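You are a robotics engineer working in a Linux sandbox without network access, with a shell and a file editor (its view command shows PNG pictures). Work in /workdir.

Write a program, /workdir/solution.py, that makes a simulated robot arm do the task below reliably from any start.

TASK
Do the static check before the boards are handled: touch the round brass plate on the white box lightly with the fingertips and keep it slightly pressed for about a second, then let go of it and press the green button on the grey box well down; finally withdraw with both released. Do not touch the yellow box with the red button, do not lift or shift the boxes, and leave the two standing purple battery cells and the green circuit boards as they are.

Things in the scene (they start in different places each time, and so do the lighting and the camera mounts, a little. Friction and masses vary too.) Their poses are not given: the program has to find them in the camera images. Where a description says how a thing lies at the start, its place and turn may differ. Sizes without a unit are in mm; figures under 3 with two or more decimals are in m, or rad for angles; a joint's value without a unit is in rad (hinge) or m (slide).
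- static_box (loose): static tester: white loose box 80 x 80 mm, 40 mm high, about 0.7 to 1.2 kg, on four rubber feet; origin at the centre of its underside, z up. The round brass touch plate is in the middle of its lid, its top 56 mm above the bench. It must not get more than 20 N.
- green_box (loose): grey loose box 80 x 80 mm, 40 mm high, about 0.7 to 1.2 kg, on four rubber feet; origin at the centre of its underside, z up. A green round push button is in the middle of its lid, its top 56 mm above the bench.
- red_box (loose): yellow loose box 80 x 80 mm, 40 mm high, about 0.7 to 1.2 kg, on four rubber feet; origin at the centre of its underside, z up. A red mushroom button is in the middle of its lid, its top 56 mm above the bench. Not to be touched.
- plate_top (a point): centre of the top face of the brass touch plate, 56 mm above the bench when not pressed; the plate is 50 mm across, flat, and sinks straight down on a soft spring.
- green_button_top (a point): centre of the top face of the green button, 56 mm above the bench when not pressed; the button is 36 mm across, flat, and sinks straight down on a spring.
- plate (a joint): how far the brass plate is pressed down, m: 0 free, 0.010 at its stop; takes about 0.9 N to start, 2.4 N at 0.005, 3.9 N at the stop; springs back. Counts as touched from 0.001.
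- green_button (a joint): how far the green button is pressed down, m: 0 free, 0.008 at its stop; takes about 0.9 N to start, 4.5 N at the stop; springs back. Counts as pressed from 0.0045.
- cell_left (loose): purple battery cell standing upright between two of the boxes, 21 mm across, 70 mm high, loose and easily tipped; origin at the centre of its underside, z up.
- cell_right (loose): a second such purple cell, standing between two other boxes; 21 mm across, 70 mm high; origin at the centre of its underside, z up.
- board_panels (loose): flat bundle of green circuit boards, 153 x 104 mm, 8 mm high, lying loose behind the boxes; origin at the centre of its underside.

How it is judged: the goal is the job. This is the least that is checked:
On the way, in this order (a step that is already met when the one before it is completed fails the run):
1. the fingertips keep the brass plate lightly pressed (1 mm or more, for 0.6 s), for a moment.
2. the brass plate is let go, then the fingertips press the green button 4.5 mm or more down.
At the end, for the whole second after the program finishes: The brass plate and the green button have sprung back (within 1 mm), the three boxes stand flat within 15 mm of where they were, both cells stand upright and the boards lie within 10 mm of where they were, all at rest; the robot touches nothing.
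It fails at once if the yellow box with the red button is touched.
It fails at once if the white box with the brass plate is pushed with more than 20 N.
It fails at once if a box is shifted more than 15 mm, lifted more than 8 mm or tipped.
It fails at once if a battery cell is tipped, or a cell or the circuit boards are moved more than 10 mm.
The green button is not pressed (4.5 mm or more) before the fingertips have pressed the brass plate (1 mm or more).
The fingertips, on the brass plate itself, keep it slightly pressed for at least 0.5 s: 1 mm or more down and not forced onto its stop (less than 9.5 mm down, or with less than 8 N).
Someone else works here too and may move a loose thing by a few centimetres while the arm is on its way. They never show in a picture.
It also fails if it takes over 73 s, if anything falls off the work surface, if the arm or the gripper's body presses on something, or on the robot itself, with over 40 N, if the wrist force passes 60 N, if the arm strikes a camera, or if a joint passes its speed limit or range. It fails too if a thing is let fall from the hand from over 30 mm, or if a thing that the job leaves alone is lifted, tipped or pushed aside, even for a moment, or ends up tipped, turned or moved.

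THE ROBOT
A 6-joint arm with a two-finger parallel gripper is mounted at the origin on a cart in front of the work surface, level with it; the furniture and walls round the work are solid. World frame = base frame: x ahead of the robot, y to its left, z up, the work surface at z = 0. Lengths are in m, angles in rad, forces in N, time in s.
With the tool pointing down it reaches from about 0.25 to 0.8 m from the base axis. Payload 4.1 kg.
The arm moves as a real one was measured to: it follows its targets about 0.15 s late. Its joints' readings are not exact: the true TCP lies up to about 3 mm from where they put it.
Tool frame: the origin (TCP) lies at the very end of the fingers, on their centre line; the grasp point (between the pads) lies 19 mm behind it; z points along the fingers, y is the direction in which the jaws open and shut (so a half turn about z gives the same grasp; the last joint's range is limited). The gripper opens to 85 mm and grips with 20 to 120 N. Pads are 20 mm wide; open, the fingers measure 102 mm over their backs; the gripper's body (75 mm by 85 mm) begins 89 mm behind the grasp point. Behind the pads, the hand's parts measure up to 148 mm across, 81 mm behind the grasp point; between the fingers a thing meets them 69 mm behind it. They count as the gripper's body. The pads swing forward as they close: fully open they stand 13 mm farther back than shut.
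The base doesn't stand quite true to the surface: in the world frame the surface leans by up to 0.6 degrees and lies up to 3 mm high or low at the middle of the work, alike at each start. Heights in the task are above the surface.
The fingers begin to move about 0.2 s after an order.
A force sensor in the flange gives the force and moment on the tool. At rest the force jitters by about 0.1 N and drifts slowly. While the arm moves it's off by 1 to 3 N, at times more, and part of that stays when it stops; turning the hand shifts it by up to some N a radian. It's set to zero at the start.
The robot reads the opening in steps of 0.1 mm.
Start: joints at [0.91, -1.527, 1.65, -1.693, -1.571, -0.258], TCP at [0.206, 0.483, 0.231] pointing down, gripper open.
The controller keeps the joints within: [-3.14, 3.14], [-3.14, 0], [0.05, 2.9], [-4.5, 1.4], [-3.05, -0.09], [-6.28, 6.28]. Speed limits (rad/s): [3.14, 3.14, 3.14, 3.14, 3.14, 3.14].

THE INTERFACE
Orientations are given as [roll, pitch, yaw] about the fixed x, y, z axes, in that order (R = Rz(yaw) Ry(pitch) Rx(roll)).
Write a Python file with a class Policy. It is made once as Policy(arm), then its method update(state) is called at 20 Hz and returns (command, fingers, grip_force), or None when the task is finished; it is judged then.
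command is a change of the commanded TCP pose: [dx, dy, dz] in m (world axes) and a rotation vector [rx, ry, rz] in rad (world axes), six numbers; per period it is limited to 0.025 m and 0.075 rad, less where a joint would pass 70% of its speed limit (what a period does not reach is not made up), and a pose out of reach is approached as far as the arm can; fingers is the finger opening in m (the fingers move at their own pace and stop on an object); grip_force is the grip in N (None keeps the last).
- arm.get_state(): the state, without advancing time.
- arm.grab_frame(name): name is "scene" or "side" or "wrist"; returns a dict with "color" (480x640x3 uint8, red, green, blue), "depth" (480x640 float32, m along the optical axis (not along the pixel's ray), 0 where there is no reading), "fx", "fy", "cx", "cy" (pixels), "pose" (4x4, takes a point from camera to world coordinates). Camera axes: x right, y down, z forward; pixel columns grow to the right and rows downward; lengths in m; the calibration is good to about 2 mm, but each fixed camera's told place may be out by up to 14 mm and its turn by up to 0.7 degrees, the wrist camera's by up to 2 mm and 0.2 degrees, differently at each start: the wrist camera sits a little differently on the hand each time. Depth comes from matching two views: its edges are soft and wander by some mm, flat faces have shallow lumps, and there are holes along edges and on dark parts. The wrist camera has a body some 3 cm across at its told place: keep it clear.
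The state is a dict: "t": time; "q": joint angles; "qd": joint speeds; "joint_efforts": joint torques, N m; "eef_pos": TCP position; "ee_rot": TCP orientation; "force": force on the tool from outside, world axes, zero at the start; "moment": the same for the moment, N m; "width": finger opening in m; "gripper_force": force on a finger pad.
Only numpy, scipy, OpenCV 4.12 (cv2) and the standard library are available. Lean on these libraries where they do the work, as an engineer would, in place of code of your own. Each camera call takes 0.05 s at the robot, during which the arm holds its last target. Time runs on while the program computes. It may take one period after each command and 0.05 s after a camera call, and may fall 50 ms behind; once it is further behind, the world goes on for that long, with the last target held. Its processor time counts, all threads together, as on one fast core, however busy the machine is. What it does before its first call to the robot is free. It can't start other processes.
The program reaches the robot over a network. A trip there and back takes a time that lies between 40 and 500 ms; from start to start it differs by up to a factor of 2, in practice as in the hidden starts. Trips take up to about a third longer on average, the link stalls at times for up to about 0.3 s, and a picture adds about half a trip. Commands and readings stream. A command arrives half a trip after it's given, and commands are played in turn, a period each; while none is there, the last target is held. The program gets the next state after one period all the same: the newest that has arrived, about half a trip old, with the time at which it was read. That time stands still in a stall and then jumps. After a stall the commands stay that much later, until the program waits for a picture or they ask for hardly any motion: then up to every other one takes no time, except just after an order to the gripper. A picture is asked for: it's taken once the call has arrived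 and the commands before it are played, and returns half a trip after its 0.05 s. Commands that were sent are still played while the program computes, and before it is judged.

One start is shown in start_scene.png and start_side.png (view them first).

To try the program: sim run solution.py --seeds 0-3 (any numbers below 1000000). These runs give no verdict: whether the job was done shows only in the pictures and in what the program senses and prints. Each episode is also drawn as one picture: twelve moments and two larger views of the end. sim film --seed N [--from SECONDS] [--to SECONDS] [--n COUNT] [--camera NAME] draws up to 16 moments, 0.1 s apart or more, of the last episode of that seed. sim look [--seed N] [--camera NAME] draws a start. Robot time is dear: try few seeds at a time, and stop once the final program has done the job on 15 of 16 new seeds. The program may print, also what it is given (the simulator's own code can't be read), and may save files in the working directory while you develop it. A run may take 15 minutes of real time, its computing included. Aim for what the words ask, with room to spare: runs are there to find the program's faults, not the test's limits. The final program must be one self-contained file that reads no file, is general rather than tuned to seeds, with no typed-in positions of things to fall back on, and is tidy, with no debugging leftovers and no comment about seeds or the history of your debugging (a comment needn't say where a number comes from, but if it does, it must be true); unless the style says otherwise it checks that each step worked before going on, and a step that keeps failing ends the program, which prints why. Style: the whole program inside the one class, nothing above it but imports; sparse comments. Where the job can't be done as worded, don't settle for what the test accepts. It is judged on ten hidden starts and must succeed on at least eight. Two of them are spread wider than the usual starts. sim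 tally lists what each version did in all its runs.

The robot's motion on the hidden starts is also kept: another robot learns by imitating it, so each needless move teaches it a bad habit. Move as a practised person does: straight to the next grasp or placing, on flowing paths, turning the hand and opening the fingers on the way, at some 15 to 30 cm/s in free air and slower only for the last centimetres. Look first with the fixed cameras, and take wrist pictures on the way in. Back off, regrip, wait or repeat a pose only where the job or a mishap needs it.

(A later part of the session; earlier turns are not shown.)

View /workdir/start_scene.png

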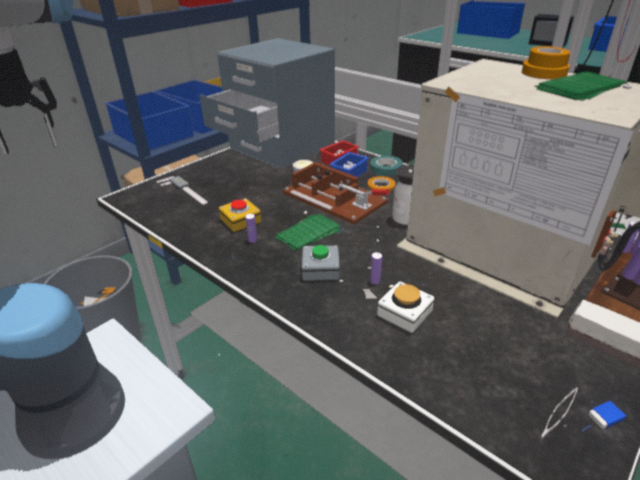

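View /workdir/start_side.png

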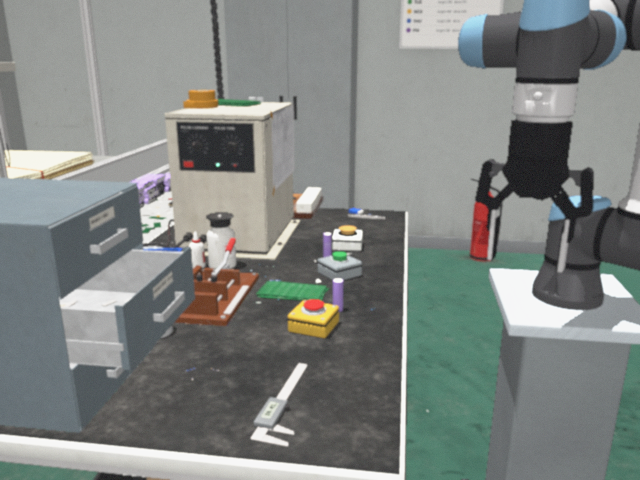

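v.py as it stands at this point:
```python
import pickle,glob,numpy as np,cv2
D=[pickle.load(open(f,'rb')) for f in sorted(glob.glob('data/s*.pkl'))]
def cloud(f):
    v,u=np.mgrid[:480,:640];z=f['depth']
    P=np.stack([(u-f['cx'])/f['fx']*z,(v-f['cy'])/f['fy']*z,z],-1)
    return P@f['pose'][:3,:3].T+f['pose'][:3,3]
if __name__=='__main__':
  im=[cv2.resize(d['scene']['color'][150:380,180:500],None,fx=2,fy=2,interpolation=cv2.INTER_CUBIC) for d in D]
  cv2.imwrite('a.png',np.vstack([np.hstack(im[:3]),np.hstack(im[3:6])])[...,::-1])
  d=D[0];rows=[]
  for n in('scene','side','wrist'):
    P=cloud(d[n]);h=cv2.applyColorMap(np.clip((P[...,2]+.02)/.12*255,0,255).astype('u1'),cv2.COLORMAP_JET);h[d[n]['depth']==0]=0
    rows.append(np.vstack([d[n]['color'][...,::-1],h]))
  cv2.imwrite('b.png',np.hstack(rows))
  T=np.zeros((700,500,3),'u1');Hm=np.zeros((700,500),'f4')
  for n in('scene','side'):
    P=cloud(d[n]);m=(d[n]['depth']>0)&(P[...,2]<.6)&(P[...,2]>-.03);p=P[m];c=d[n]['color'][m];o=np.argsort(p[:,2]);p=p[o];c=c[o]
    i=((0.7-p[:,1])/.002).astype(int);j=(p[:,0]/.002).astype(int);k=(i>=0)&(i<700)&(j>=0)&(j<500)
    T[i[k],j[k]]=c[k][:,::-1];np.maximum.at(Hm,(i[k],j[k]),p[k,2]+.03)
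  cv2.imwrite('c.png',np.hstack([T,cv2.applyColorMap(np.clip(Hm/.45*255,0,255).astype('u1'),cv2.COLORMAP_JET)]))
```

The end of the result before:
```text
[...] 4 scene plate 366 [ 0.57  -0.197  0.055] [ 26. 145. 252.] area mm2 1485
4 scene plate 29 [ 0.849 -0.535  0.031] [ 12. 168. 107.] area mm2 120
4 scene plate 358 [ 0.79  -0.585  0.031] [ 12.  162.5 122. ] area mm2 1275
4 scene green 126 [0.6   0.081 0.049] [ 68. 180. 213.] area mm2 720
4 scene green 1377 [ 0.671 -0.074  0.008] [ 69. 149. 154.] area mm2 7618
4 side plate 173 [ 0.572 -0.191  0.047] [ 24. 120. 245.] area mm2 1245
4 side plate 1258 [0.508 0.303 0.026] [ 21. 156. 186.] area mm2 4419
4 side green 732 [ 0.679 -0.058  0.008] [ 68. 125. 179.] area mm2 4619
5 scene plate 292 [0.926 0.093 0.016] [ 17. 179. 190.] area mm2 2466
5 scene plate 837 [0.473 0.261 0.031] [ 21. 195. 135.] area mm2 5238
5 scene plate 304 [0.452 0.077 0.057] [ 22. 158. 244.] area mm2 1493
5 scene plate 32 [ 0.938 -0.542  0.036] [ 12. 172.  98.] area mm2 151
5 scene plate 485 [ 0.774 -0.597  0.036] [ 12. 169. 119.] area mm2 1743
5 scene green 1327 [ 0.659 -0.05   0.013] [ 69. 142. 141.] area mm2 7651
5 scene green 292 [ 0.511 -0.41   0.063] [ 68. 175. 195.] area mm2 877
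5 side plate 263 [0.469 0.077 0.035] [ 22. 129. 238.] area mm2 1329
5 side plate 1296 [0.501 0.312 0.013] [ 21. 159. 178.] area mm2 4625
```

```bash
cd /workdir; cat > probe2.py <<'E'
import numpy as np, pickle, time, cv2
class Policy:
    K=dict(plate=((14,70,110),(32,255,255),1450),green=((55,110,60),(85,255,255),750))
    def __init__(s, arm):
        s.arm=arm; s.g=s.run(); s.log=[]; s.fr=[]; s.cmd=None
    def update(s, st):
        s.st=st
        if s.cmd is None: s.cmd=st['eef_pos'].copy()
        s.log.append(np.r_[st['t'],s.cmd,st['eef_pos'],st['force'],st['width']])
        r=next(s.g,None)
        if r is None:
            n='/workdir/data/p%d.pkl'%time.time_ns();print(n)
            pickle.dump((np.array(s.log),s.fr),open(n,'wb'));return None
        d=r-s.cmd;s.cmd=r.copy()
        return np.r_[d,0,0,0],0.0,20
    def grab(s,n,tag):
        f=s.arm.grab_frame(n);f['tag']=tag;f['cmd']=s.cmd.copy();f['t']=s.arm.get_state()['t'];s.fr.append(f);return f
    def find(s,f,k,near=None):
        v,u=np.mgrid[:480,:640];z=f['depth']
        lo,hi,A=s.K[k];m=cv2.inRange(cv2.cvtColor(f['color'],cv2.COLOR_RGB2HSV),lo,hi);N,L,S,C=cv2.connectedComponentsWithStats(m);best=None
        for j in range(1,N):
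            if S[j,4]<50:continue
            mm=(L==j)&(z>0)
            if mm.sum()<25:continue
            P=np.stack([(u[mm]-f['cx'])/f['fx']*z[mm],(v[mm]-f['cy'])/f['fy']*z[mm],z[mm]],-1)@f['pose'][:3,:3].T+f['pose'][:3,3]
            p=np.median(P,0);a=S[j,4]*(np.median(z[mm])/f['fx']*1e3)**2
            if .035<p[2]<.08 and np.hypot(*p[:2])<.85 and .5<a/A<1.8: best=p
        print(f['tag'],k,best)
        return best
    def go(s,p,v):
        a=s.cmd.copy();n=max(4,int(np.linalg.norm(p-a)/v*1.57/.05))
        for i in range(1,n+1): yield a+(p-a)*(1-np.cos(np.pi*i/n))/2
    def wait(s,n):
        for i in range(n): yield s.cmd
    def run(s):
        f=s.grab('scene','scene');T={k:s.find(f,k) for k in s.K}
        for k in s.K:
            p=T[k]
            yield from s.go(np.r_[p[:2],.16],.3)
            s.find(s.grab('wrist',k+' moving'),k)
            yield from s.wait(8)
            p=s.find(s.grab('wrist',k+' still'),k)
            yield from s.go(p+[0,0,.05],.2)
            s.find(s.grab('wrist',k+' 50'),k)
            yield from s.go(p+[0,0,.008],.1)
            yield from s.wait(10)
            s.grab('wrist',k+' 8')
            f0=s.st['force'][2]
            while s.st['force'][2]-f0<(6 if k=='plate' else 7) and s.cmd[2]>p[2]-.014:
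                yield s.cmd-[0,0,.0002]
                if abs(s.cmd[2]-(p[2]-.005))<.0001:
                    yield from s.wait(8); s.grab('wrist',k+' -5')
            yield from s.wait(4)
            s.grab('wrist',k+' stop')
            yield from s.go(np.r_[p[:2],.16],.2)
E
sim run probe2.py --seeds 0-2
```

```text
seed 0: ran (25.94 s)
  peaks (forces smoothed over 0.04 s; joint_speed as a share of its limit): {'wrist_N': 23.48, 'joint_speed': 0.21}
  printed:
    scene plate [0.55226706 0.0326544  0.06556416]
    scene green [0.6037051  0.27854475 0.06170085]
    plate moving plate [0.55493524 0.04504198 0.05784986]
    plate still plate [0.55494122 0.04501866 0.05792251]
    plate 50 plate [0.55576208 0.04594237 0.05801008]
    green moving green [0.6057313  0.29180344 0.05652451]
    green still green [0.60591729 0.29199324 0.05674984]
    green 50 green [0.60613168 0.29269866 0.05684432]
    /workdir/data/p1799214315762604419.pkl
seed 1: ran (26.89 s)
  peaks (forces smoothed over 0.04 s; joint_speed as a share of its limit): {'wrist_N': 21.34, 'joint_speed': 0.25}
  printed:
    scene plate [ 0.50544759 -0.21349588  0.05404374]
    scene green [0.5758709  0.054715   0.05068259]
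    plate moving plate [ 0.49840737 -0.21106343  0.06053596]
    plate still plate [ 0.49844918 -0.21111662  0.06047356]
    plate 50 plate [ 0.49923272 -0.2098164   0.06045019]
    green moving green [0.57014318 0.05765609 0.05903539]
    green still green [0.57032544 0.05793335 0.05908831]
    green 50 green [0.57043257 0.05836353 0.05914643]
    /workdir/data/p1799214314659241717.pkl
seed 2: ran (29.27 s)
  peaks (forces smoothed over 0.04 s; joint_speed as a share of its limit): {'wrist_N': 23.52, 'joint_speed': 0.26}
  printed:
    scene plate [ 0.52765352 -0.37393427  0.05229707]
    scene green [0.49965742 0.14567271 0.05170263]
    plate moving plate [ 0.53347199 -0.38315264  0.06163388]
    plate still plate [ 0.533164   -0.38327745  0.06162397]
    plate 50 plate [ 0.53457073 -0.38170881  0.0614056 ]
    green moving green [0.5067179  0.14208126 0.05771269]
    green still green [0.5068096  0.14210189 0.05754776]
    green 50 green [0.50714549 0.14274461 0.05761001]
    /workdir/data/p1799214317587516775.pkl
seed 0 drawn, picture: /workdir/pics/film_9_0.png
seed 1 drawn, picture: /workdir/pics/film_9_1.png
seed 2 drawn, picture: /workdir/pics/film_9_2.png
3 run
```

```bash
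cd /workdir; cat > v3.py <<'E'
import pickle,glob,numpy as np,cv2
from v import cloud
np.set_printoptions(suppress=True,linewidth=150,precision=4)
R=[pickle.load(open(f,'rb')) for f in sorted(glob.glob('data/p*.pkl'))]
log,fr=R[0]
print([f['tag'] for f in fr])
w=[f for f in fr if any(k in f['tag'] for k in('moving','50','-5'))]
rows=[]
for f in w:
    P=cloud(f);h=cv2.applyColorMap(np.clip((P[...,2]-.035)/.035*255,0,255).astype('u1'),cv2.COLORMAP_JET);h[f['depth']==0]=0
    rows.append(np.vstack([f['color'][120:440,160:480,::-1],h[120:440,160:480]]))
cv2.imwrite('a.png',np.hstack(rows))
try:
  import matplotlib;matplotlib.use('Agg');import matplotlib.pyplot as plt
  fig,ax=plt.subplots(3,3,figsize=(20,12))
  for i,(l,fr) in enumerate(R):
    ax[0,i].plot(l[:,0],l[:,7:10]);ax[0,i].set_ylim(-4,8);ax[0,i].grid();ax[1,i].plot(l[:,0],l[:,[3,6]]);ax[1,i].grid()
    m=l[:,6]<.072;ax[2,i].plot(l[m,6],l[m,9],'.-');ax[2,i].set_ylim(-3,10);ax[2,i].grid()
  plt.tight_layout();plt.savefig('b.png')
except Exception as e: print(e)
E
python3 v3.py
```

View /workdir/a.png

View /workdir/pics/film_9_2.png

```text
['scene', 'plate moving', 'plate still', 'plate 50', 'plate 8', 'plate -5', 'plate stop', 'green moving', 'green still', 'green 50', 'green 8', 'green -5', 'green stop']
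No module named 'matplotlib'
```

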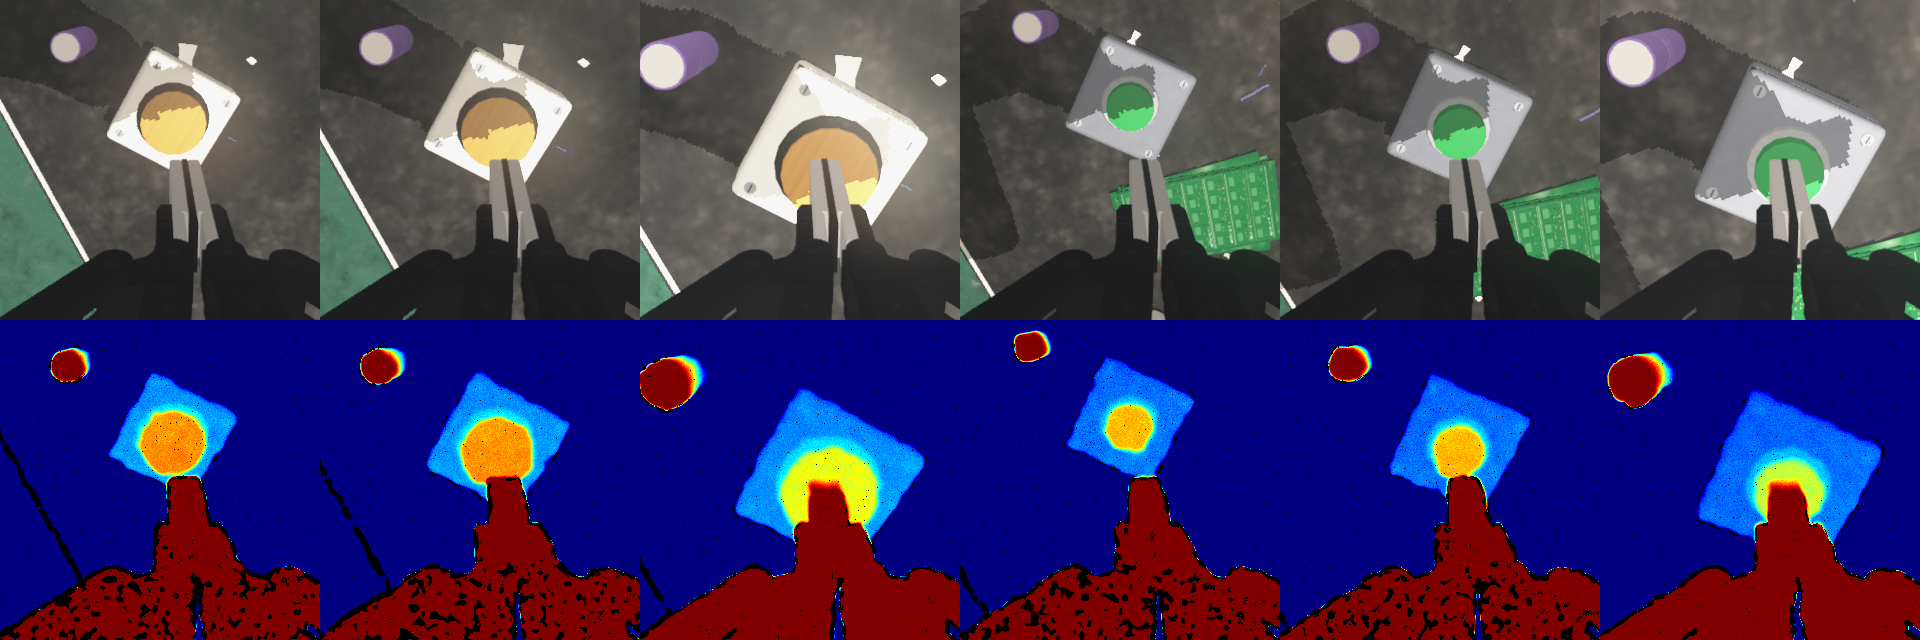

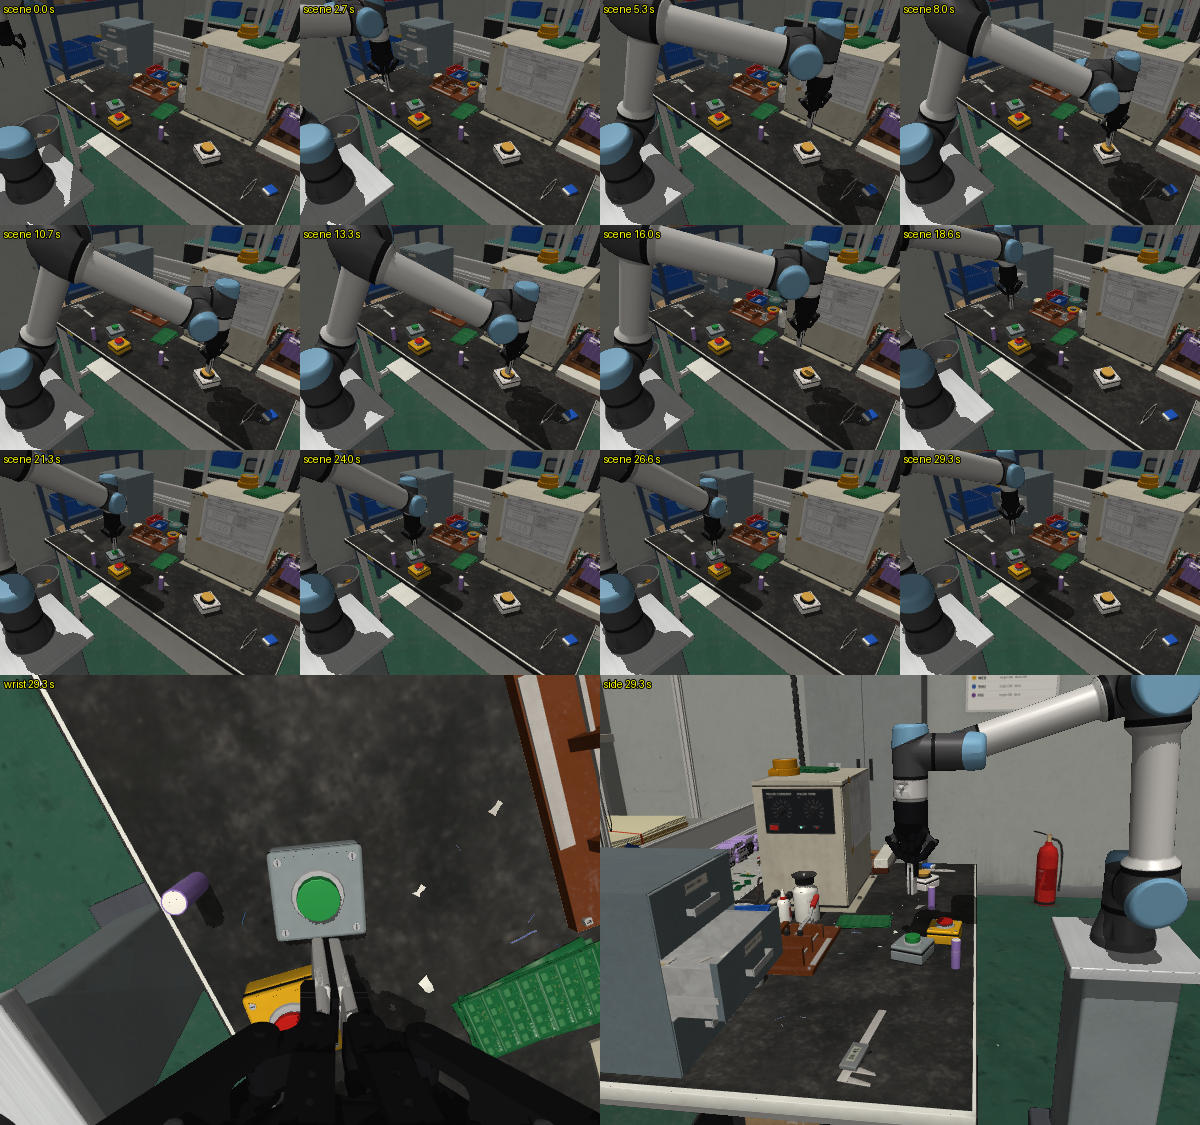

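```bash
cd /workdir; cat > v4.py <<'E'
import pickle,glob,numpy as np,cv2
from v import cloud
np.set_printoptions(suppress=True,linewidth=150,precision=2)
R=[pickle.load(open(f,'rb')) for f in sorted(glob.glob('data/p*.pkl'))]
K=dict(plate=((14,70,110),(32,255,255),.025),green=((55,110,60),(85,255,255),.018))
for log,fr in R:
  print('----')
  for f in fr[1:]:
    k=f['tag'].split()[0];P=cloud(f);lo,hi,r=K[k]
    hsv=cv2.cvtColor(f['color'],cv2.COLOR_RGB2HSV);m=(cv2.inRange(hsv,lo,hi)>0)&(f['depth']>0)&(P[...,2]>.04)
    d=np.linalg.norm(P[...,:2]-f['cmd'][:2],axis=-1);m&=d<.04
    if 'moving' in f['tag'] or 'still' in f['tag']: c=np.median(P[m],0)
    d=np.linalg.norm(P[...,:2]-c[:2],axis=-1)
    me=cv2.erode(m.astype('u1')|(cv2.inRange(hsv,lo,hi)>0),np.ones((9,9)))>0
    top=np.median(P[m&me&(d<r-.004)][:,2]);lid=np.median(P[(d>r+.008)&(d<.045)&(f['depth']>0)&(abs(P[...,2]-c[2]+.016)<.006)][:,2])
    i=np.searchsorted(log[:,0],f['t'])
    print('%-13s t %.2f cmdz %.1f camz-.189 %.1f top %.1f lid %.1f diff %.1f  cmd-top %.1f'%(f['tag'],f['t'],f['cmd'][2]*1e3,(f['pose'][2,3]-.189)*1e3,top*1e3,lid*1e3,(top-lid)*1e3,(f['cmd'][2]-top)*1e3),log[min(i,len(log)-1),7:10],np.median(hsv[m],0))
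for log,fr in R[:2]:
  print();l=log[log[:,6]<.085]
  for r in l[::3]: print('%.2f cmd %.1f z %.1f'%(r[0],r[3]*1e3,r[6]*1e3),r[7:10])
E
python3 v4.py
```

```text
----
plate moving  t 4.43 cmdz 160.0 camz-.189 159.9 top 60.7 lid 44.5 diff 16.3  cmd-top 99.3 [-0.17  0.53 -0.2 ] [ 23. 123. 245.]
plate still   t 5.12 cmdz 160.0 camz-.189 159.6 top 60.7 lid 44.5 diff 16.2  cmd-top 99.3 [-0.13  0.34 -0.28] [ 23. 122. 245.]
plate 50      t 5.74 cmdz 110.5 camz-.189 127.6 top 60.6 lid 44.3 diff 16.3  cmd-top 49.9 [ 0.01  0.   -0.3 ] [ 17. 122. 214.]
plate 8       t 7.17 cmdz 68.5 camz-.189 68.1 top 60.6 lid 44.2 diff 16.3  cmd-top 7.9 [0.28 0.64 0.68] [ 17. 116. 220.]
plate -5      t 11.11 cmdz 55.5 camz-.189 55.2 top 56.3 lid 44.2 diff 12.1  cmd-top -0.8 [0.   0.51 2.07] [ 17. 119. 218.]
plate stop    t 13.42 cmdz 48.1 camz-.189 48.7 top 50.0 lid 44.0 diff 6.0  cmd-top -1.9 [-7.12  4.55 20.38] [ 17. 119. 216.]
green moving  t 16.01 cmdz 160.0 camz-.189 159.6 top 59.3 lid 43.3 diff 16.0  cmd-top 100.7 [-0.08 -0.61 -0.23] [ 66. 127. 131.]
green still   t 16.68 cmdz 160.0 camz-.189 159.6 top 59.3 lid 43.3 diff 16.0  cmd-top 100.7 [-0.31 -0.42  0.16] [ 66. 141. 216.]
green 50      t 17.37 cmdz 109.1 camz-.189 124.1 top 59.4 lid 43.2 diff 16.2  cmd-top 49.7 [-0.01  0.15 -0.13] [ 66. 134. 188.]
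green 8       t 18.79 cmdz 67.1 camz-.189 66.7 top 59.1 lid 43.1 diff 16.0  cmd-top 8.0 [-0.1   0.2   0.43] [ 66. 129. 160.]
green -5      t 22.73 cmdz 54.1 camz-.189 53.9 top 55.0 lid 43.0 diff 12.0  cmd-top -0.9 [-0.84 -0.05  3.17] [ 66. 129. 164.]
green stop    t 24.58 cmdz 48.7 camz-.189 49.5 top 50.7 lid 42.8 diff 7.9  cmd-top -2.0 [-8.43  0.27 20.15] [ 66. 129. 164.]
----
plate moving  t 3.51 cmdz 160.0 camz-.189 160.2 top 58.0 lid 41.7 diff 16.3  cmd-top 102.0 [-0.57  0.44 -0.02] [ 26. 119. 246.]
plate still   t 4.23 cmdz 160.0 camz-.189 159.6 top 58.1 lid 41.7 diff 16.4  cmd-top 101.9 [-0.5   0.59 -0.07] [ 26. 120. 245.]
plate 50      t 4.96 cmdz 107.9 camz-.189 122.1 top 58.2 lid 41.8 diff 16.3  cmd-top 49.8 [-0.17 -0.03 -0.09] [ 26. 120. 246.]
plate 8       t 6.43 cmdz 65.9 camz-.189 65.5 top 58.4 lid 42.1 diff 16.3  cmd-top 7.5 [-0.06  0.33  0.15] [ 26. 121. 245.]
plate -5      t 10.41 cmdz 52.9 camz-.189 52.7 top 53.0 lid 42.2 diff 10.8  cmd-top -0.1 [-0.8  -0.21  2.68] [ 26. 121. 245.]
plate stop    t 12.54 cmdz 46.5 camz-.189 47.3 top 47.8 lid 42.0 diff 5.8  cmd-top -1.3 [-9.27  0.39 21.75] [ 25. 122. 245.]
green moving  t 14.90 cmdz 160.0 camz-.189 159.6 top 56.8 lid 40.7 diff 16.1  cmd-top 103.2 [-0.27  0.17  0.01] [ 68. 146. 225.]
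green still   t 15.61 cmdz 160.0 camz-.189 159.6 top 57.0 lid 40.9 diff 16.1  cmd-top 103.0 [-0.46 -0.43 -0.04] [ 68. 147. 226.]
green 50      t 16.35 cmdz 106.7 camz-.189 122.0 top 57.1 lid 40.8 diff 16.3  cmd-top 49.6 [-0.64 -0.24 -0.08] [ 68. 146. 233.]
green 8       t 17.81 cmdz 64.7 camz-.189 64.4 top 57.3 lid 41.1 diff 16.2  cmd-top 7.5 [-0.31 -0.37 -0.06] [ 68. 147. 231.]
green -5      t 21.78 cmdz 51.7 camz-.189 51.6 top 51.9 lid 41.1 diff 10.8  cmd-top -0.1 [-0.99 -0.26  3.62] [ 68. 147. 231.]
green stop    t 23.42 cmdz 47.3 camz-.189 48.5 top 48.8 lid 41.0 diff 7.8  cmd-top -1.4 [-8.06 -3.51 18.78] [ 68. 147. 231.]
----
plate moving  t 5.29 cmdz 160.0 camz-.189 159.8 top 61.8 lid 45.4 diff 16.4  cmd-top 98.2 [-0.36  0.28  0.21] [ 25. 130. 246.]
plate still   t 5.98 cmdz 160.0 camz-.189 159.6 top 61.8 lid 45.5 diff 16.3  cmd-top 98.2 [-0.47  0.53  0.27] [ 25. 130. 245.]
plate 50      t 6.62 cmdz 111.6 camz-.189 129.0 top 61.5 lid 45.3 diff 16.2  cmd-top 50.1 [-0.3  -0.51 -0.55] [ 25. 126. 246.]
plate 8       t 8.07 cmdz 69.6 camz-.189 69.3 top 61.6 lid 45.3 diff 16.2  cmd-top 8.0 [-0.16 -0.04  0.21] [ 25. 126. 246.]
plate -5      t 11.99 cmdz 56.6 camz-.189 56.4 top 57.0 lid 45.3 diff 11.7  cmd-top -0.3 [-0.04 -0.08  2.56] [ 25. 128. 246.]
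plate stop    t 14.28 cmdz 49.4 camz-.189 50.3 top 51.0 lid 45.1 diff 5.9  cmd-top -1.6 [-5.25  5.29 17.76] [ 25. 129. 246.]
green moving  t 18.31 cmdz 160.0 camz-.189 159.6 top 58.0 lid 41.9 diff 16.1  cmd-top 102.0 [-0.04 -0.4   0.33] [ 67. 153. 210.]
green still   t 18.97 cmdz 160.0 camz-.189 159.6 top 57.9 lid 42.0 diff 15.9  cmd-top 102.1 [ 0.04 -0.14  0.04] [ 67. 153. 210.]
green 50      t 19.75 cmdz 107.5 camz-.189 123.1 top 57.8 lid 41.6 diff 16.2  cmd-top 49.7 [-0.08 -0.05  0.25] [ 68. 147. 232.]
green 8       t 21.19 cmdz 65.5 camz-.189 65.2 top 57.8 lid 41.6 diff 16.2  cmd-top 7.7 [-0.08 -0.09  0.42] [ 68. 148. 233.]
green -5      t 25.27 cmdz 52.5 camz-.189 52.3 top 52.9 lid 41.5 diff 11.3  cmd-top -0.3 [-1.06 -0.81  3.31] [ 68. 148. 233.]
green stop    t 26.96 cmdz 47.7 camz-.189 48.5 top 49.1 lid 41.4 diff 7.8  cmd-top -1.4 [-9.46 -2.23 21.88] [ 68. 148. 233.]

6.44 cmd 68.5 z 81.8 [0.56 0.45 0.17]
6.58 cmd 68.5 z 72.6 [-0.31  0.59  0.22]
6.73 cmd 68.5 z 69.0 [-0.17 -0.05  0.52]
6.88 cmd 68.5 z 68.5 [0.14 0.54 0.49]
7.33 cmd 67.9 z 68.5 [0.4  0.23 0.51]
7.47 cmd 67.3 z 68.3 [0.14 0.33 0.76]
7.62 cmd 66.7 z 67.8 [-0.17  0.51  0.26]
7.77 cmd 66.1 z 67.3 [0.24 0.19 0.79]
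7.92 cmd 65.5 z 66.6 [-0.04  0.    0.54]
8.07 cmd 64.9 z 66.0 [0.2  0.19 0.81]
8.22 cmd 64.3 z 65.4 [0.02 0.04 0.83]
8.38 cmd 63.7 z 64.8 [-0.08  0.06  0.83]
8.52 cmd 63.1 z 64.3 [-0.25  0.14  0.82]
8.68 cmd 62.5 z 63.7 [-0.1   0.12  0.59]
8.82 cmd 61.9 z 63.1 [-0.12  0.03  0.65]
8.97 cmd 61.3 z 62.5 [-0.4   0.27  0.36]
9.12 cmd 60.7 z 61.9 [-0.3   0.23  0.48]
9.27 cmd 60.1 z 61.3 [0.24 0.32 0.49]
9.42 cmd 59.5 z 60.7 [-0.03  0.32  0.5 ]
9.57 cmd 58.9 z 60.1 [0.15 0.31 0.8 ]
9.72 cmd 58.3 z 59.5 [0.19 0.13 1.28]
9.88 cmd 57.7 z 58.9 [-0.29  0.45  1.61]
10.02 cmd 57.1 z 58.4 [-0.39  0.49  1.23]
10.18 cmd 56.5 z 57.8 [-0.18  0.33  1.92]
10.32 cmd 55.9 z 57.2 [-0.12  0.14  2.03]
10.47 cmd 55.5 z 56.6 [-0.08  0.34  2.01]
10.62 cmd 55.5 z 56.0 [0.01 0.34 2.  ]
10.77 cmd 55.5 z 55.7 [-0.01  0.18  2.16]
11.20 cmd 55.1 z 55.6 [0.11 0.34 2.27]
11.34 cmd 54.5 z 55.6 [-0.27  0.39  2.17]
11.51 cmd 53.9 z 55.1 [0.08 0.19 2.38]
11.66 cmd 53.3 z 54.6 [-0.1   0.15  2.75]
11.80 cmd 52.7 z 54.0 [-0.39  0.22  2.54]
11.96 cmd 52.1 z 53.4 [-0.35  0.19  3.06]
12.11 cmd 51.5 z 52.8 [-0.55  0.    2.96]
12.25 cmd 50.9 z 52.3 [-0.34  0.51  3.31]
12.41 cmd 50.3 z 51.7 [-0.81  0.27  3.8 ]
12.55 cmd 49.7 z 51.1 [-0.63  0.49  4.09]
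12.69 cmd 49.1 z 50.5 [-0.97  0.88  4.57]
12.86 cmd 48.5 z 49.9 [-1.08  0.69  4.33]
13.01 cmd 48.1 z 49.5 [-2.98  1.75 10.34]
13.16 cmd 48.1 z 49.2 [-5.8   3.58 17.29]
13.57 cmd 56.5 z 49.1 [-7.12  4.66 20.39]
13.72 cmd 79.1 z 50.0 [-0.85  0.64  2.5 ]
13.88 cmd 109.2 z 60.2 [ 0.65  0.01 -0.45]
14.02 cmd 137.8 z 80.2 [ 0.22 -0.44 -1.48]
18.17 cmd 67.1 z 73.0 [-0.13  0.04  0.2 ]
18.32 cmd 67.1 z 68.0 [0.24 0.09 0.08]
18.47 cmd 67.1 z 67.2 [-0.07 -0.09  0.8 ]
18.89 cmd 66.7 z 67.1 [0.01 0.01 0.33]
19.04 cmd 66.1 z 67.1 [ 0.01 -0.16  0.36]
19.19 cmd 65.5 z 66.6 [0.06 0.03 0.51]
19.33 cmd 64.9 z 66.1 [ 0.05 -0.11  0.57]
19.49 cmd 64.3 z 65.5 [ 0.43 -0.14  0.55]
19.64 cmd 63.7 z 64.9 [-0.   -0.41  0.61]
19.79 cmd 63.1 z 64.3 [ 0.1  -0.19  0.1 ]
19.94 cmd 62.5 z 63.7 [ 0.05 -0.09  0.24]
20.09 cmd 61.9 z 63.1 [0.13 0.01 0.05]
20.24 cmd 61.3 z 62.5 [-0.11 -0.12  0.15]
20.38 cmd 60.7 z 61.9 [0.48 0.1  0.46]
20.54 cmd 60.1 z 61.3 [0.26 0.12 0.49]
20.69 cmd 59.5 z 60.7 [ 0.09 -0.44  0.53]
20.84 cmd 58.9 z 60.1 [ 0.05 -0.29  0.64]
20.99 cmd 58.3 z 59.5 [ 0.3  -0.08  0.21]
21.14 cmd 57.7 z 58.9 [ 0.1  -0.3   0.31]
21.28 cmd 57.1 z 58.4 [ 0.21 -0.05  1.01]
21.43 cmd 56.5 z 57.8 [-0.32  0.07  1.61]
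21.59 cmd 55.9 z 57.2 [0.04 0.09 1.86]
21.73 cmd 55.3 z 56.6 [-0.24 -0.18  2.24]
21.89 cmd 54.7 z 56.0 [-0.52 -0.02  2.14]
22.04 cmd 54.1 z 55.4 [-0.37  0.12  2.31]
22.18 cmd 54.1 z 54.9 [-0.62  0.27  2.84]
22.34 cmd 54.1 z 54.4 [-0.49  0.03  3.  ]
22.78 cmd 53.9 z 54.2 [-0.84 -0.05  3.17]
22.94 cmd 53.3 z 54.3 [-0.61  0.23  3.  ]
23.08 cmd 52.7 z 54.0 [-0.72  0.34  3.2 ]
23.23 cmd 52.1 z 53.5 [-0.63 -0.01  3.6 ]
23.39 cmd 51.5 z 52.9 [-0.9  -0.15  3.67]
23.54 cmd 50.9 z 52.3 [-1.04  0.22  4.06]
23.69 cmd 50.3 z 51.7 [-0.86  0.16  3.96]
23.84 cmd 49.7 z 51.2 [-1.04 -0.31  4.34]
23.99 cmd 49.1 z 50.6 [-1.14  0.28  4.46]
24.14 cmd 48.7 z 50.2 [-3.73  0.22 10.09]
24.29 cmd 48.7 z 49.9 [-6.94 -0.08 16.98]
24.73 cmd 57.0 z 49.8 [-8.51  0.26 20.14]
24.88 cmd 79.5 z 50.4 [-2.97 -0.09  5.65]
25.02 cmd 109.5 z 59.0 [ 0.83  0.01 -0.81]
25.17 cmd 137.9 z 78.9 [ 0.51  0.02 -0.2 ]

5.66 cmd 65.9 z 83.0 [0.37 0.2  0.39]
5.79 cmd 65.9 z 72.3 [ 0.19 -0.44  0.26]
5.95 cmd 65.9 z 66.8 [ 0.36 -0.13  0.12]
6.11 cmd 65.9 z 66.0 [-0.08  0.13  0.38]
6.58 cmd 65.3 z 65.9 [0.15 0.31 0.36]
6.74 cmd 64.7 z 65.8 [-0.1   0.37  0.22]
6.88 cmd 64.1 z 65.4 [-0.2   0.37  0.2 ]
7.04 cmd 63.5 z 64.8 [-0.2   0.35  0.31]
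7.19 cmd 62.9 z 64.2 [-0.03  0.38  0.53]
7.33 cmd 62.3 z 63.7 [0.18 0.3  0.29]
7.48 cmd 61.7 z 63.1 [0.23 0.21 0.09]
7.64 cmd 61.1 z 62.4 [0.27 0.35 0.23]
7.78 cmd 60.5 z 61.9 [ 0.36  0.51 -0.2 ]
7.94 cmd 59.9 z 61.2 [0.19 0.46 0.34]
8.09 cmd 59.3 z 60.6 [0.17 0.54 0.49]
8.23 cmd 58.7 z 60.1 [0.18 0.23 0.65]
8.38 cmd 58.1 z 59.5 [-0.26  0.24  0.61]
8.53 cmd 57.5 z 58.9 [-0.04  0.35  0.5 ]
8.68 cmd 56.9 z 58.3 [-0.4   0.06  0.91]
8.83 cmd 56.3 z 57.7 [-0.41  0.09  1.2 ]
8.98 cmd 55.7 z 57.1 [-0.62 -0.14  1.71]
9.14 cmd 55.1 z 56.5 [-0.55  0.14  1.79]
9.29 cmd 54.5 z 55.9 [-0.32 -0.12  1.7 ]
9.44 cmd 53.9 z 55.3 [-0.82  0.08  2.38]
9.58 cmd 53.3 z 54.8 [-0.64 -0.17  2.06]
9.74 cmd 52.9 z 54.3 [-1.09 -0.24  2.28]
9.88 cmd 52.9 z 53.8 [-0.69 -0.5   2.3 ]
10.03 cmd 52.9 z 53.2 [-0.7  -0.23  2.42]
10.49 cmd 52.5 z 53.1 [-0.96 -0.48  2.65]
10.66 cmd 51.9 z 53.1 [-0.52 -0.47  2.86]
10.79 cmd 51.3 z 52.8 [-1.12 -0.39  2.9 ]
10.96 cmd 50.7 z 52.2 [-0.77 -0.11  2.78]
11.10 cmd 50.1 z 51.6 [-0.93 -0.51  2.97]
11.24 cmd 49.5 z 51.1 [-1.07 -0.13  2.76]
11.40 cmd 48.9 z 50.5 [-1.39 -0.29  3.46]
11.55 cmd 48.3 z 49.9 [-1.    0.16  3.46]
11.70 cmd 47.7 z 49.3 [-1.25 -0.23  3.45]
11.86 cmd 47.1 z 48.7 [-1.12  0.04  4.05]
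12.01 cmd 46.5 z 48.2 [-2.69 -0.37  8.06]
12.15 cmd 46.5 z 48.0 [-5.55  0.04 14.71]
12.62 cmd 50.4 z 47.7 [-9.29  0.33 21.83]
12.79 cmd 69.1 z 47.8 [-8.49  0.57 19.75]
12.94 cmd 98.0 z 51.4 [-0.05 -0.3   1.6 ]
13.09 cmd 128.6 z 67.5 [ 0.15  0.44 -1.19]
17.06 cmd 64.7 z 84.2 [ 0.27 -0.21  0.77]
17.21 cmd 64.7 z 71.6 [ 0.07  0.03 -0.39]
17.36 cmd 64.7 z 65.8 [-0.36 -0.29 -0.03]
17.49 cmd 64.7 z 64.9 [-0.19 -0.44  0.17]
17.97 cmd 64.1 z 64.8 [-0.45 -0.54 -0.02]
18.12 cmd 63.5 z 64.7 [-0.3  -0.16  0.13]
18.27 cmd 62.9 z 64.2 [-0.42 -0.25 -0.04]
18.43 cmd 62.3 z 63.7 [-0.29 -0.23  0.48]
18.57 cmd 61.7 z 63.1 [-0.2  -0.06  0.59]
18.72 cmd 61.1 z 62.5 [-0.28 -0.04  0.41]
18.88 cmd 60.5 z 61.9 [-0.21 -0.06  0.17]
19.02 cmd 59.9 z 61.3 [ 0.05 -0.32  0.11]
19.18 cmd 59.3 z 60.7 [-0.04  0.3   0.34]
19.32 cmd 58.7 z 60.1 [-0.04  0.26  0.08]
19.47 cmd 58.1 z 59.5 [-0.37  0.06  0.28]
19.62 cmd 57.5 z 58.9 [0.26 0.47 0.31]
19.77 cmd 56.9 z 58.3 [0.18 0.28 0.57]
19.92 cmd 56.3 z 57.8 [0.07 0.1  0.52]
20.07 cmd 55.7 z 57.1 [-0.16  0.33  1.31]
20.23 cmd 55.1 z 56.6 [-0.54  0.21  1.42]
20.37 cmd 54.5 z 56.0 [-0.58 -0.36  1.97]
20.52 cmd 53.9 z 55.4 [-0.21 -0.32  2.01]
20.66 cmd 53.3 z 54.9 [-0.35 -0.23  1.83]
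20.82 cmd 52.7 z 54.3 [-0.7  -0.51  2.58]
20.98 cmd 52.1 z 53.7 [-0.7  -0.36  2.49]
21.12 cmd 51.7 z 53.1 [-1.02 -0.39  3.  ]
21.27 cmd 51.7 z 52.5 [-0.93 -0.16  3.49]
21.43 cmd 51.7 z 52.1 [-0.87 -0.09  3.54]
21.89 cmd 51.3 z 52.0 [-1.31 -0.11  3.23]
22.05 cmd 50.7 z 52.0 [-1.27 -0.25  3.76]
22.20 cmd 50.1 z 51.7 [-1.12 -0.28  3.63]
22.35 cmd 49.5 z 51.1 [-1.29  0.03  3.79]
22.49 cmd 48.9 z 50.6 [-1.3  -0.34  3.96]
22.64 cmd 48.3 z 50.1 [-1.54 -0.66  4.26]
22.79 cmd 47.7 z 49.5 [-1.36 -0.58  4.32]
22.94 cmd 47.3 z 49.2 [-3.64 -1.29 10.01]
23.10 cmd 47.3 z 48.9 [-6.32 -2.44 15.4 ]
23.57 cmd 55.8 z 48.8 [-7.99 -3.3  18.77]
23.71 cmd 78.6 z 48.9 [-7.36 -2.94 16.27]
23.88 cmd 108.9 z 54.7 [-0.08  0.16  1.39]
24.02 cmd 137.6 z 72.3 [-0.41  0.77 -1.51]
24.06 cmd 156.2 z 79.4 [-0.62  0.4  -1.78]
```

```bash
cd /workdir; cat > solution.py <<'E'
from types import SimpleNamespace

import cv2
import numpy as np
from scipy.interpolate import BSpline


class Policy:
    """Holds the brass plate lightly down, then presses the green button, with shut fingers.

    A "cap" is the plate or the button. Its travel is measured with the wrist camera, as its
    height over the lid of its box, so neither cap has to be pushed onto its stop.
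    """

    PLATE = SimpleNamespace(name="brass plate", radius=0.025, hsv=((10, 60, 60), (36, 255, 255)),
                            travel=0.005, accept=(0.002, 0.008), hold=0.4)
    BUTTON = SimpleNamespace(name="green button", radius=0.018, hsv=((48, 70, 40), (88, 255, 255)),
                             travel=0.0068, accept=(0.0056, 0.009), hold=0.0)

    CAP_HEIGHT = 0.056
    LID_HEIGHT = 0.040
    LID_HALF = 0.040
    REACH = 0.85
    LOOK_HEIGHT = 0.075
    MIN_SCORE = 0.25

    PERIOD = 0.05
    FREE_SPEED = 0.28
    LOOK_SPEED = 0.07
    TOUCH_SPEED = 0.03
    ACCEL = 0.55
    GRIP = 20.0
    FORCE_LIMIT = 9.0
    TRIES = 4
    UP = np.array([0.0, 0.0, 1.0])

    def __init__(self, arm):
        cv2.setNumThreads(1)
        self.arm = arm
        self.state = None
        self.target = None
        self.tip_offset = 0.0  # commanded height less seen height, with the tips on a cap
        self.steps = self.run()

    def update(self, state):
        self.state = state
        if self.target is None:
            self.target = np.array(state["eef_pos"], float)
        try:
            target = next(self.steps)
        except StopIteration:
            return None
        step, self.target = target - self.target, target
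        return np.r_[step, 0.0, 0.0, 0.0], 0.0, self.GRIP

    # The job

    def run(self):
        try:
            plate, button = self.survey(self.PLATE, self.BUTTON)
            yield from self.operate(self.PLATE, plate)
            button = yield from self.operate(self.BUTTON, button)
            yield from self.withdraw()
            seen = self.inspect(self.BUTTON, button)
            if seen is None or seen.travel is None or seen.travel > 0.001:
                raise RuntimeError("the green button was not seen to spring back")
            print("done: both pressed and released")
        except RuntimeError as why:
            print(f"stopped: {why}")
            yield from self.withdraw()

    def operate(self, cap, top):
        """Goes to a cap and presses it; returns where its top is, with the tips still on it."""
        for _ in range(self.TRIES):
            yield from self.approach(top)
            seen = self.inspect(cap, top)
            if seen is None:
                problem = "it is not under the hand"
                top, = self.survey(cap)
                continue
            top = seen.top
            if seen.visible < 0.5:
                problem = "the fingers hide it"
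            elif self.state["width"] > 0.005:
                problem = "the fingers are not shut"
            else:
                problem, top = yield from self.press(cap, top)
                if problem is None:
                    return top
            print(f"{cap.name}: {problem}")
        raise RuntimeError(f"could not press the {cap.name}: {problem}")

    def press(self, cap, top):
        """Returns what went wrong (None if nothing did) and where the cap's top is."""
        goal = top + (self.tip_offset - cap.travel) * self.UP
        path = [top + 0.055 * self.UP, top + 0.02 * self.UP, goal]
        unloaded = np.array(self.state["force"])
        motion = self.move(path, self.LOOK_SPEED, self.TOUCH_SPEED, creep=0.007 + cap.travel)
        for _ in range(self.TRIES):
            for target in motion:
                if np.linalg.norm(self.state["force"] - unloaded) > self.FORCE_LIMIT:
                    return "the fingers met something hard", top
                yield target
            yield from self.arrive(0.0012)
            seen = self.inspect(cap, top)
            if seen is None or seen.travel is None:
                return "it is not to be seen at the fingertips", top
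            if np.linalg.norm(seen.top[:2] - self.target[:2]) > cap.radius - 0.005:
                return "it has been moved", seen.top
            if seen.travel > 0.001:
                self.tip_offset = self.target[2] - (seen.top[2] - seen.travel)
            if cap.accept[0] <= seen.travel <= cap.accept[1]:
                until = self.state["t"] + cap.hold
                while self.state["t"] < until:
                    yield self.target
                print(f"{cap.name}: pressed {seen.travel * 1000:.1f} mm")
                return None, seen.top
            goal = self.target - min(cap.travel - seen.travel, 0.004) * self.UP
            if goal[2] < seen.top[2] - 0.013:
                break
            motion = self.move([goal], self.TOUCH_SPEED, self.TOUCH_SPEED, creep=np.inf)
        return "it does not sink as it should", top

    # Motion

    def approach(self, top):
        """Arcs over the cells to the place above a cap from which the wrist picture is taken."""
        start, end = self.target, top + self.LOOK_HEIGHT * self.UP
        across = np.r_[end[:2] - start[:2], 0.0]
        span = np.linalg.norm(across)
        bend = across * min(0.45, 0.12 / max(span, 1e-6))
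        apex = end + min(0.025, 0.1 * span) * self.UP
        path = [apex - bend, apex, end]
        if start[2] < end[2] - 0.02:
            path = [apex - across, apex - across + bend] + path
        yield from self.move(path, self.TOUCH_SPEED, self.LOOK_SPEED)

    def withdraw(self):
        rise = self.CAP_HEIGHT + 0.1 - self.target[2]
        if rise > 0.005:
            yield from self.move([self.target + rise * self.UP], self.TOUCH_SPEED, self.TOUCH_SPEED)

    def move(self, points, first_speed, last_speed, creep=0.0):
        """Yields a target per period along a spline; the last `creep` m go at `last_speed`."""
        control = np.array([self.target, *points])
        degree = min(2, len(points))
        knots = np.r_[[0.0] * degree, np.linspace(0, 1, len(control) - degree + 1), [1.0] * degree]
        curve = BSpline(knots, control, degree)(np.linspace(0, 1, 400))
        lengths = np.r_[0.0, np.linalg.norm(np.diff(curve, axis=0), axis=1)]
        gone = np.cumsum(lengths)
        speeding_up = first_speed ** 2 + 2 * self.ACCEL * gone
        slowing_down = last_speed ** 2 + 2 * self.ACCEL * np.maximum(gone[-1] - creep - gone, 0)
        speed = np.minimum(self.FREE_SPEED, np.sqrt(np.minimum(speeding_up, slowing_down)))
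        times = np.cumsum(lengths / speed)
        periods = max(1, int(np.ceil(times[-1] / self.PERIOD)))
        for t in np.linspace(0, times[-1], periods + 1)[1:]:
            yield np.array([np.interp(t, times, axis) for axis in curve.T])

    def arrive(self, tolerance):
        deadline = self.state["t"] + 3.0
        while np.linalg.norm(self.state["eef_pos"] - self.target) > tolerance:
            if self.state["t"] > deadline:
                raise RuntimeError("the arm does not reach its target")
            yield self.target

    # Vision

    def survey(self, *caps):
        """Finds the caps' tops anywhere within reach, with the fixed cameras."""
        tops = [None] * len(caps)
        for camera in ("scene", "side", "scene"):
            view = self.look(camera)
            if view is None:
                continue
            for i, cap in enumerate(caps):
                if tops[i] is None:
                    found = self.match(view, cap, (0.2, -0.7), (self.REACH, 0.7), 0.003)
                    if found is not None:
                        tops[i] = np.r_[found.xy, self.CAP_HEIGHT]
            if all(top is not None for top in tops):
                return tops
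        missing = [cap.name for cap, top in zip(caps, tops) if top is None]
        raise RuntimeError(f"the fixed cameras do not show the {' or the '.join(missing)}")

    def inspect(self, cap, near):
        """Measures a cap with the wrist camera: its top when free, and how far it is down."""
        view = self.look("wrist")
        if view is None:
            return None
        found = self.match(view, cap, near[:2] - 0.13, near[:2] + 0.13, 0.001)
        if found is None:
            return None
        x, y, z = view.points
        off = np.hypot(x - np.float32(found.xy[0]), y - np.float32(found.xy[1]))
        lid = z[view.lid & (off > cap.radius + 0.008) & (off < self.LID_HALF + 0.003)]
        if lid.size < 100:
            return None
        free = np.median(lid) + self.CAP_HEIGHT - self.LID_HEIGHT
        inner = cv2.erode(found.mask, np.ones((9, 9), np.uint8)) > 0
        face = z[inner & view.valid & (off < cap.radius - 0.004)]
        travel = free - np.median(face) if face.size >= 30 else None
        return SimpleNamespace(top=np.r_[found.xy, free], travel=travel, visible=found.visible)

    def look(self, camera):
        """Takes a picture and works out each pixel's place and its height over the bench."""
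        frame = self.arm.grab_frame(camera)
        self.state = self.arm.get_state()
        depth, pose = frame["depth"], np.asarray(frame["pose"])
        lens = np.array([[frame["fx"], 0, frame["cx"]], [0, frame["fy"], frame["cy"]], [0, 0, 1]])
        rows, cols = (np.arange(n, dtype=np.float32) for n in depth.shape)
        rays = np.c_[pose[:3, :3] @ np.linalg.inv(lens), pose[:3, 3]].astype(np.float32)
        x, y, z = (depth * (a * cols + (b * rows + c)[:, None]) + d for a, b, c, d in rays)
        valid = depth > 0

        sample = np.stack([part[::6, ::6][valid[::6, ::6]] for part in (x, y, z)], axis=1)
        sample = sample[(sample[:, 0] > 0.25) & (np.hypot(sample[:, 0], sample[:, 1]) < self.REACH)]
        basis, bench = np.c_[sample[:, :2], np.ones(len(sample))], np.zeros(3)
        for band in (0.035, 0.015, 0.008, 0.005):
            near = np.abs(sample[:, 2] - basis @ bench) < band
            if near.sum() < 100:
                return None
            bench = np.linalg.lstsq(basis[near], sample[near, 2], rcond=None)[0]
        a, b, c = bench.astype(np.float32)
        height = z - (a * x + b * y + c)

        hsv = cv2.cvtColor(frame["color"], cv2.COLOR_RGB2HSV)
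        hidden = valid & (height > self.CAP_HEIGHT + 0.014)
        return SimpleNamespace(
            points=(x, y, z), valid=valid, hsv=hsv, bench=bench, hidden=hidden,
            raised=~hidden & (~valid | (height > 0.028)),
            lid=valid & (hsv[..., 1] < 80) & (np.abs(height - self.LID_HEIGHT) < 0.012),
            projection=lens @ np.linalg.inv(pose)[:3])

    def match(self, view, cap, low, high, cell):
        """Looks in a plan view for a disc of the cap's colour and size on a colourless lid."""
        size = tuple(int((hi - lo) / cell) for lo, hi in zip(low, high))

        def plan(mask, level, outside):
            to_xy = np.array([[cell, 0, low[0]], [0, cell, low[1]], [0, 0, 1]])
            to_world = np.insert(to_xy, 2, (view.bench + [0, 0, level]) @ to_xy, axis=0)
            return cv2.warpPerspective(mask.astype(np.float32), view.projection @ to_world, size,
                                       flags=cv2.INTER_LINEAR | cv2.WARP_INVERSE_MAP,
                                       borderValue=outside)

        def share(image, kernel):
            return cv2.filter2D(image, -1, (kernel / kernel.sum()).astype(np.float32))

        n = int(self.LID_HALF / cell)
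        off = cell * np.hypot(*np.mgrid[-n:n + 1, -n:n + 1])
        disc, whole = off <= cap.radius, off <= self.LID_HALF
        ring = whole & (off > cap.radius + 0.006)

        mask = cv2.inRange(view.hsv, *cap.hsv) & view.raised.astype(np.uint8)
        colour = plan(mask, self.CAP_HEIGHT, 0)
        visible = 1 - share(plan(view.hidden, self.CAP_HEIGHT, 1), disc)
        inside = share(colour, disc)
        spill = share(colour, whole) * (whole.sum() / disc.sum()) - inside
        overlap = inside / np.maximum(visible + spill, 0.2)
        on_lid = share(plan(view.lid, self.LID_HEIGHT, 0), ring)
        score = overlap * np.minimum(on_lid / 0.3, 1)

        row, col = np.unravel_index(np.argmax(score), score.shape)
        if score[row, col] < self.MIN_SCORE:
            return None
        return SimpleNamespace(xy=np.asarray(low) + cell * np.array([col, row]), mask=mask,
                               visible=visible[row, col], score=score[row, col])
E
cat > off.py <<'E'
import pickle,glob,numpy as np,cv2,time
from solution import Policy
from v import cloud
np.set_printoptions(suppress=True,linewidth=150,precision=4)
class A:
    def grab_frame(s,n): return s.f
    def get_state(s): return {}
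a=A();p=Policy(a);p.MIN_SCORE=0
for fn in sorted(glob.glob('data/s*.pkl')):
    d=pickle.load(open(fn,'rb'))
    for n in('scene','side'):
        a.f=d[n];t=time.time();v=p.look(n);o=[]
        for c in(p.PLATE,p.BUTTON):
            r=p.match(v,c,(.2,-.7),(.85,.7),.003);o.append((r.xy,round(float(r.score),2)))
        dt=time.time()-t
        for c,(xy,_) in zip((p.PLATE,p.BUTTON),list(o)):
            v2=p.look(n);v2.raised&=np.hypot(v.points[0]-xy[0],v.points[1]-xy[1])>.07;v2.raised&=v.valid
            o.append(round(float(p.match(v2,c,(.2,-.7),(.85,.7),.003).score),2))
        print(n,o,'%.0f ms'%(dt*1e3))
for fn in sorted(glob.glob('data/p*.pkl')):
    for f in pickle.load(open(fn,'rb'))[1][1:]:
        c=p.PLATE if 'plate' in f['tag'] else p.BUTTON;a.f=f;t=time.time();r=p.inspect(c,f['cmd']);dt=time.time()-t
        s=p.match(p.look(''),c,f['cmd'][:2]-.13,f['cmd'][:2]+.13,.001).score
        P=cloud(f);m=(f['depth']>0)&(P[...,2]>.08)&(P[...,0]>.69)&(P[...,1]<-.13)
        print(f['tag'],r.top,'%.1f vis %.2f score %.2f %.0f ms'%(r.travel*1e3,r.visible,s,dt*1e3),np.percentile(P[m][:,0],[1,50]) if m.sum()>100 else '')
E
python3 off.py
```

```text
scene [(array([ 0.521, -0.376]), 0.83), (array([0.5  , 0.149]), 0.61), 0.33, 0.0] 82 ms
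side [(array([ 0.545, -0.331]), 0.61), (array([0.521, 0.158]), 0.53), 0.36, -0.0] 69 ms
scene [(array([ 0.503, -0.214]), 0.79), (array([0.575, 0.053]), 0.61), 0.34, 0.0] 72 ms
side [(array([ 0.5  , -0.214]), 0.63), (array([0.566, 0.083]), 0.44), 0.21, 0.01] 72 ms
scene [(array([0.542, 0.026]), 0.7), (array([0.599, 0.275]), 0.57), 0.25, 0.01] 71 ms
side [(array([0.554, 0.065]), 0.67), (array([0.602, 0.314]), 0.55), 0.19, 0.04] 67 ms
scene [(array([0.524, 0.056]), 0.71), (array([ 0.587, -0.25 ]), 0.68), 0.3, 0.0] 72 ms
side [(array([0.524, 0.059]), 0.67), (array([ 0.584, -0.235]), 0.49), 0.19, 0.08] 67 ms
scene [(array([ 0.563, -0.202]), 0.83), (array([0.587, 0.071]), 0.68), 0.23, -0.0] 72 ms
side [(array([ 0.572, -0.193]), 0.63), (array([0.599, 0.086]), 0.49), 0.25, 0.0] 71 ms
scene [(array([0.446, 0.071]), 0.76), (array([ 0.506, -0.412]), 0.76), 0.3, -0.0] 71 ms
side [(array([0.47 , 0.068]), 0.67), (array([ 0.53 , -0.412]), 0.49), 0.47, -0.0] 67 ms
plate moving [ 0.4984 -0.2105  0.0605] -0.3 vis 1.00 score 0.97 45 ms 
plate still [ 0.4984 -0.2105  0.0605] -0.2 vis 1.00 score 0.97 38 ms 
plate 50 [ 0.4984 -0.2111  0.0602] -0.3 vis 0.94 score 0.96 35 ms 
plate 8 [ 0.4984 -0.2101  0.0602] -0.3 vis 0.75 score 0.91 33 ms 
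plate -5 [ 0.4984 -0.2091  0.0602] 3.9 vis 0.73 score 0.83 25 ms 
plate stop [ 0.4984 -0.2071  0.06  ] 10.0 vis 0.75 score 0.77 28 ms 
green moving [0.5709 0.0587 0.0592] -0.0 vis 1.00 score 0.94 24 ms [0.7204 0.7268]
green still [0.5709 0.0587 0.0593] -0.0 vis 1.00 score 0.95 24 ms [0.7161 0.7274]
green 50 [0.5703 0.0599 0.0592] -0.2 vis 1.00 score 0.94 29 ms 
green 8 [0.5713 0.0609 0.0591] 0.1 vis 0.70 score 0.86 25 ms 
green -5 [0.5713 0.0619 0.059 ] 4.1 vis 0.72 score 0.74 29 ms 
green stop [0.5713 0.0629 0.0588] 8.2 vis 0.76 score 0.64 28 ms 
plate moving [0.5553 0.0457 0.0577] -0.3 vis 1.00 score 0.96 26 ms 
plate still [0.5553 0.0457 0.0577] -0.4 vis 1.00 score 0.96 26 ms 
plate 50 [0.5549 0.046  0.0578] -0.3 vis 0.97 score 0.97 29 ms 
plate 8 [0.5559 0.046  0.0581] -0.3 vis 0.75 score 0.90 32 ms 
plate -5 [0.5559 0.048  0.0581] 5.1 vis 0.76 score 0.82 28 ms 
plate stop [0.5559 0.049  0.058 ] 10.2 vis 0.76 score 0.76 30 ms 
green moving [0.6057 0.2915 0.0567] -0.1 vis 1.00 score 0.95 26 ms 
green still [0.6057 0.2925 0.0569] -0.1 vis 1.00 score 0.96 28 ms 
green 50 [0.6059 0.293  0.0568] -0.3 vis 1.00 score 0.95 31 ms 
green 8 [0.6069 0.295  0.0571] -0.1 vis 0.72 score 0.84 25 ms 
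green -5 [0.6069 0.296  0.0571] 5.2 vis 0.74 score 0.72 24 ms 
green stop [0.6069 0.296  0.057 ] 8.2 vis 0.74 score 0.66 28 ms 
plate moving [ 0.5327 -0.3829  0.0614] -0.4 vis 0.99 score 0.97 25 ms [0.7243 0.7262]
plate still [ 0.5327 -0.3829  0.0615] -0.3 vis 0.99 score 0.97 26 ms [0.7246 0.7264]
plate 50 [ 0.5332 -0.3823  0.0613] -0.3 vis 0.92 score 0.96 25 ms 
plate 8 [ 0.5332 -0.3823  0.0613] -0.2 vis 0.75 score 0.92 25 ms 
plate -5 [ 0.5332 -0.3813  0.0612] 4.3 vis 0.74 score 0.83 28 ms 
plate stop [ 0.5342 -0.3793  0.061 ] 10.1 vis 0.77 score 0.77 26 ms 
green moving [0.5067 0.1427 0.0578] -0.1 vis 1.00 score 0.95 24 ms 
green still [0.5067 0.1427 0.058 ] 0.1 vis 1.00 score 0.94 25 ms 
green 50 [0.5068 0.1431 0.0576] -0.2 vis 1.00 score 0.94 24 ms 
green 8 [0.5068 0.1451 0.0576] -0.1 vis 0.70 score 0.85 25 ms 
green -5 [0.5078 0.1461 0.0575] 4.7 vis 0.75 score 0.73 26 ms 
green stop [0.5068 0.1461 0.0573] 8.3 vis 0.74 score 0.65 24 ms
```

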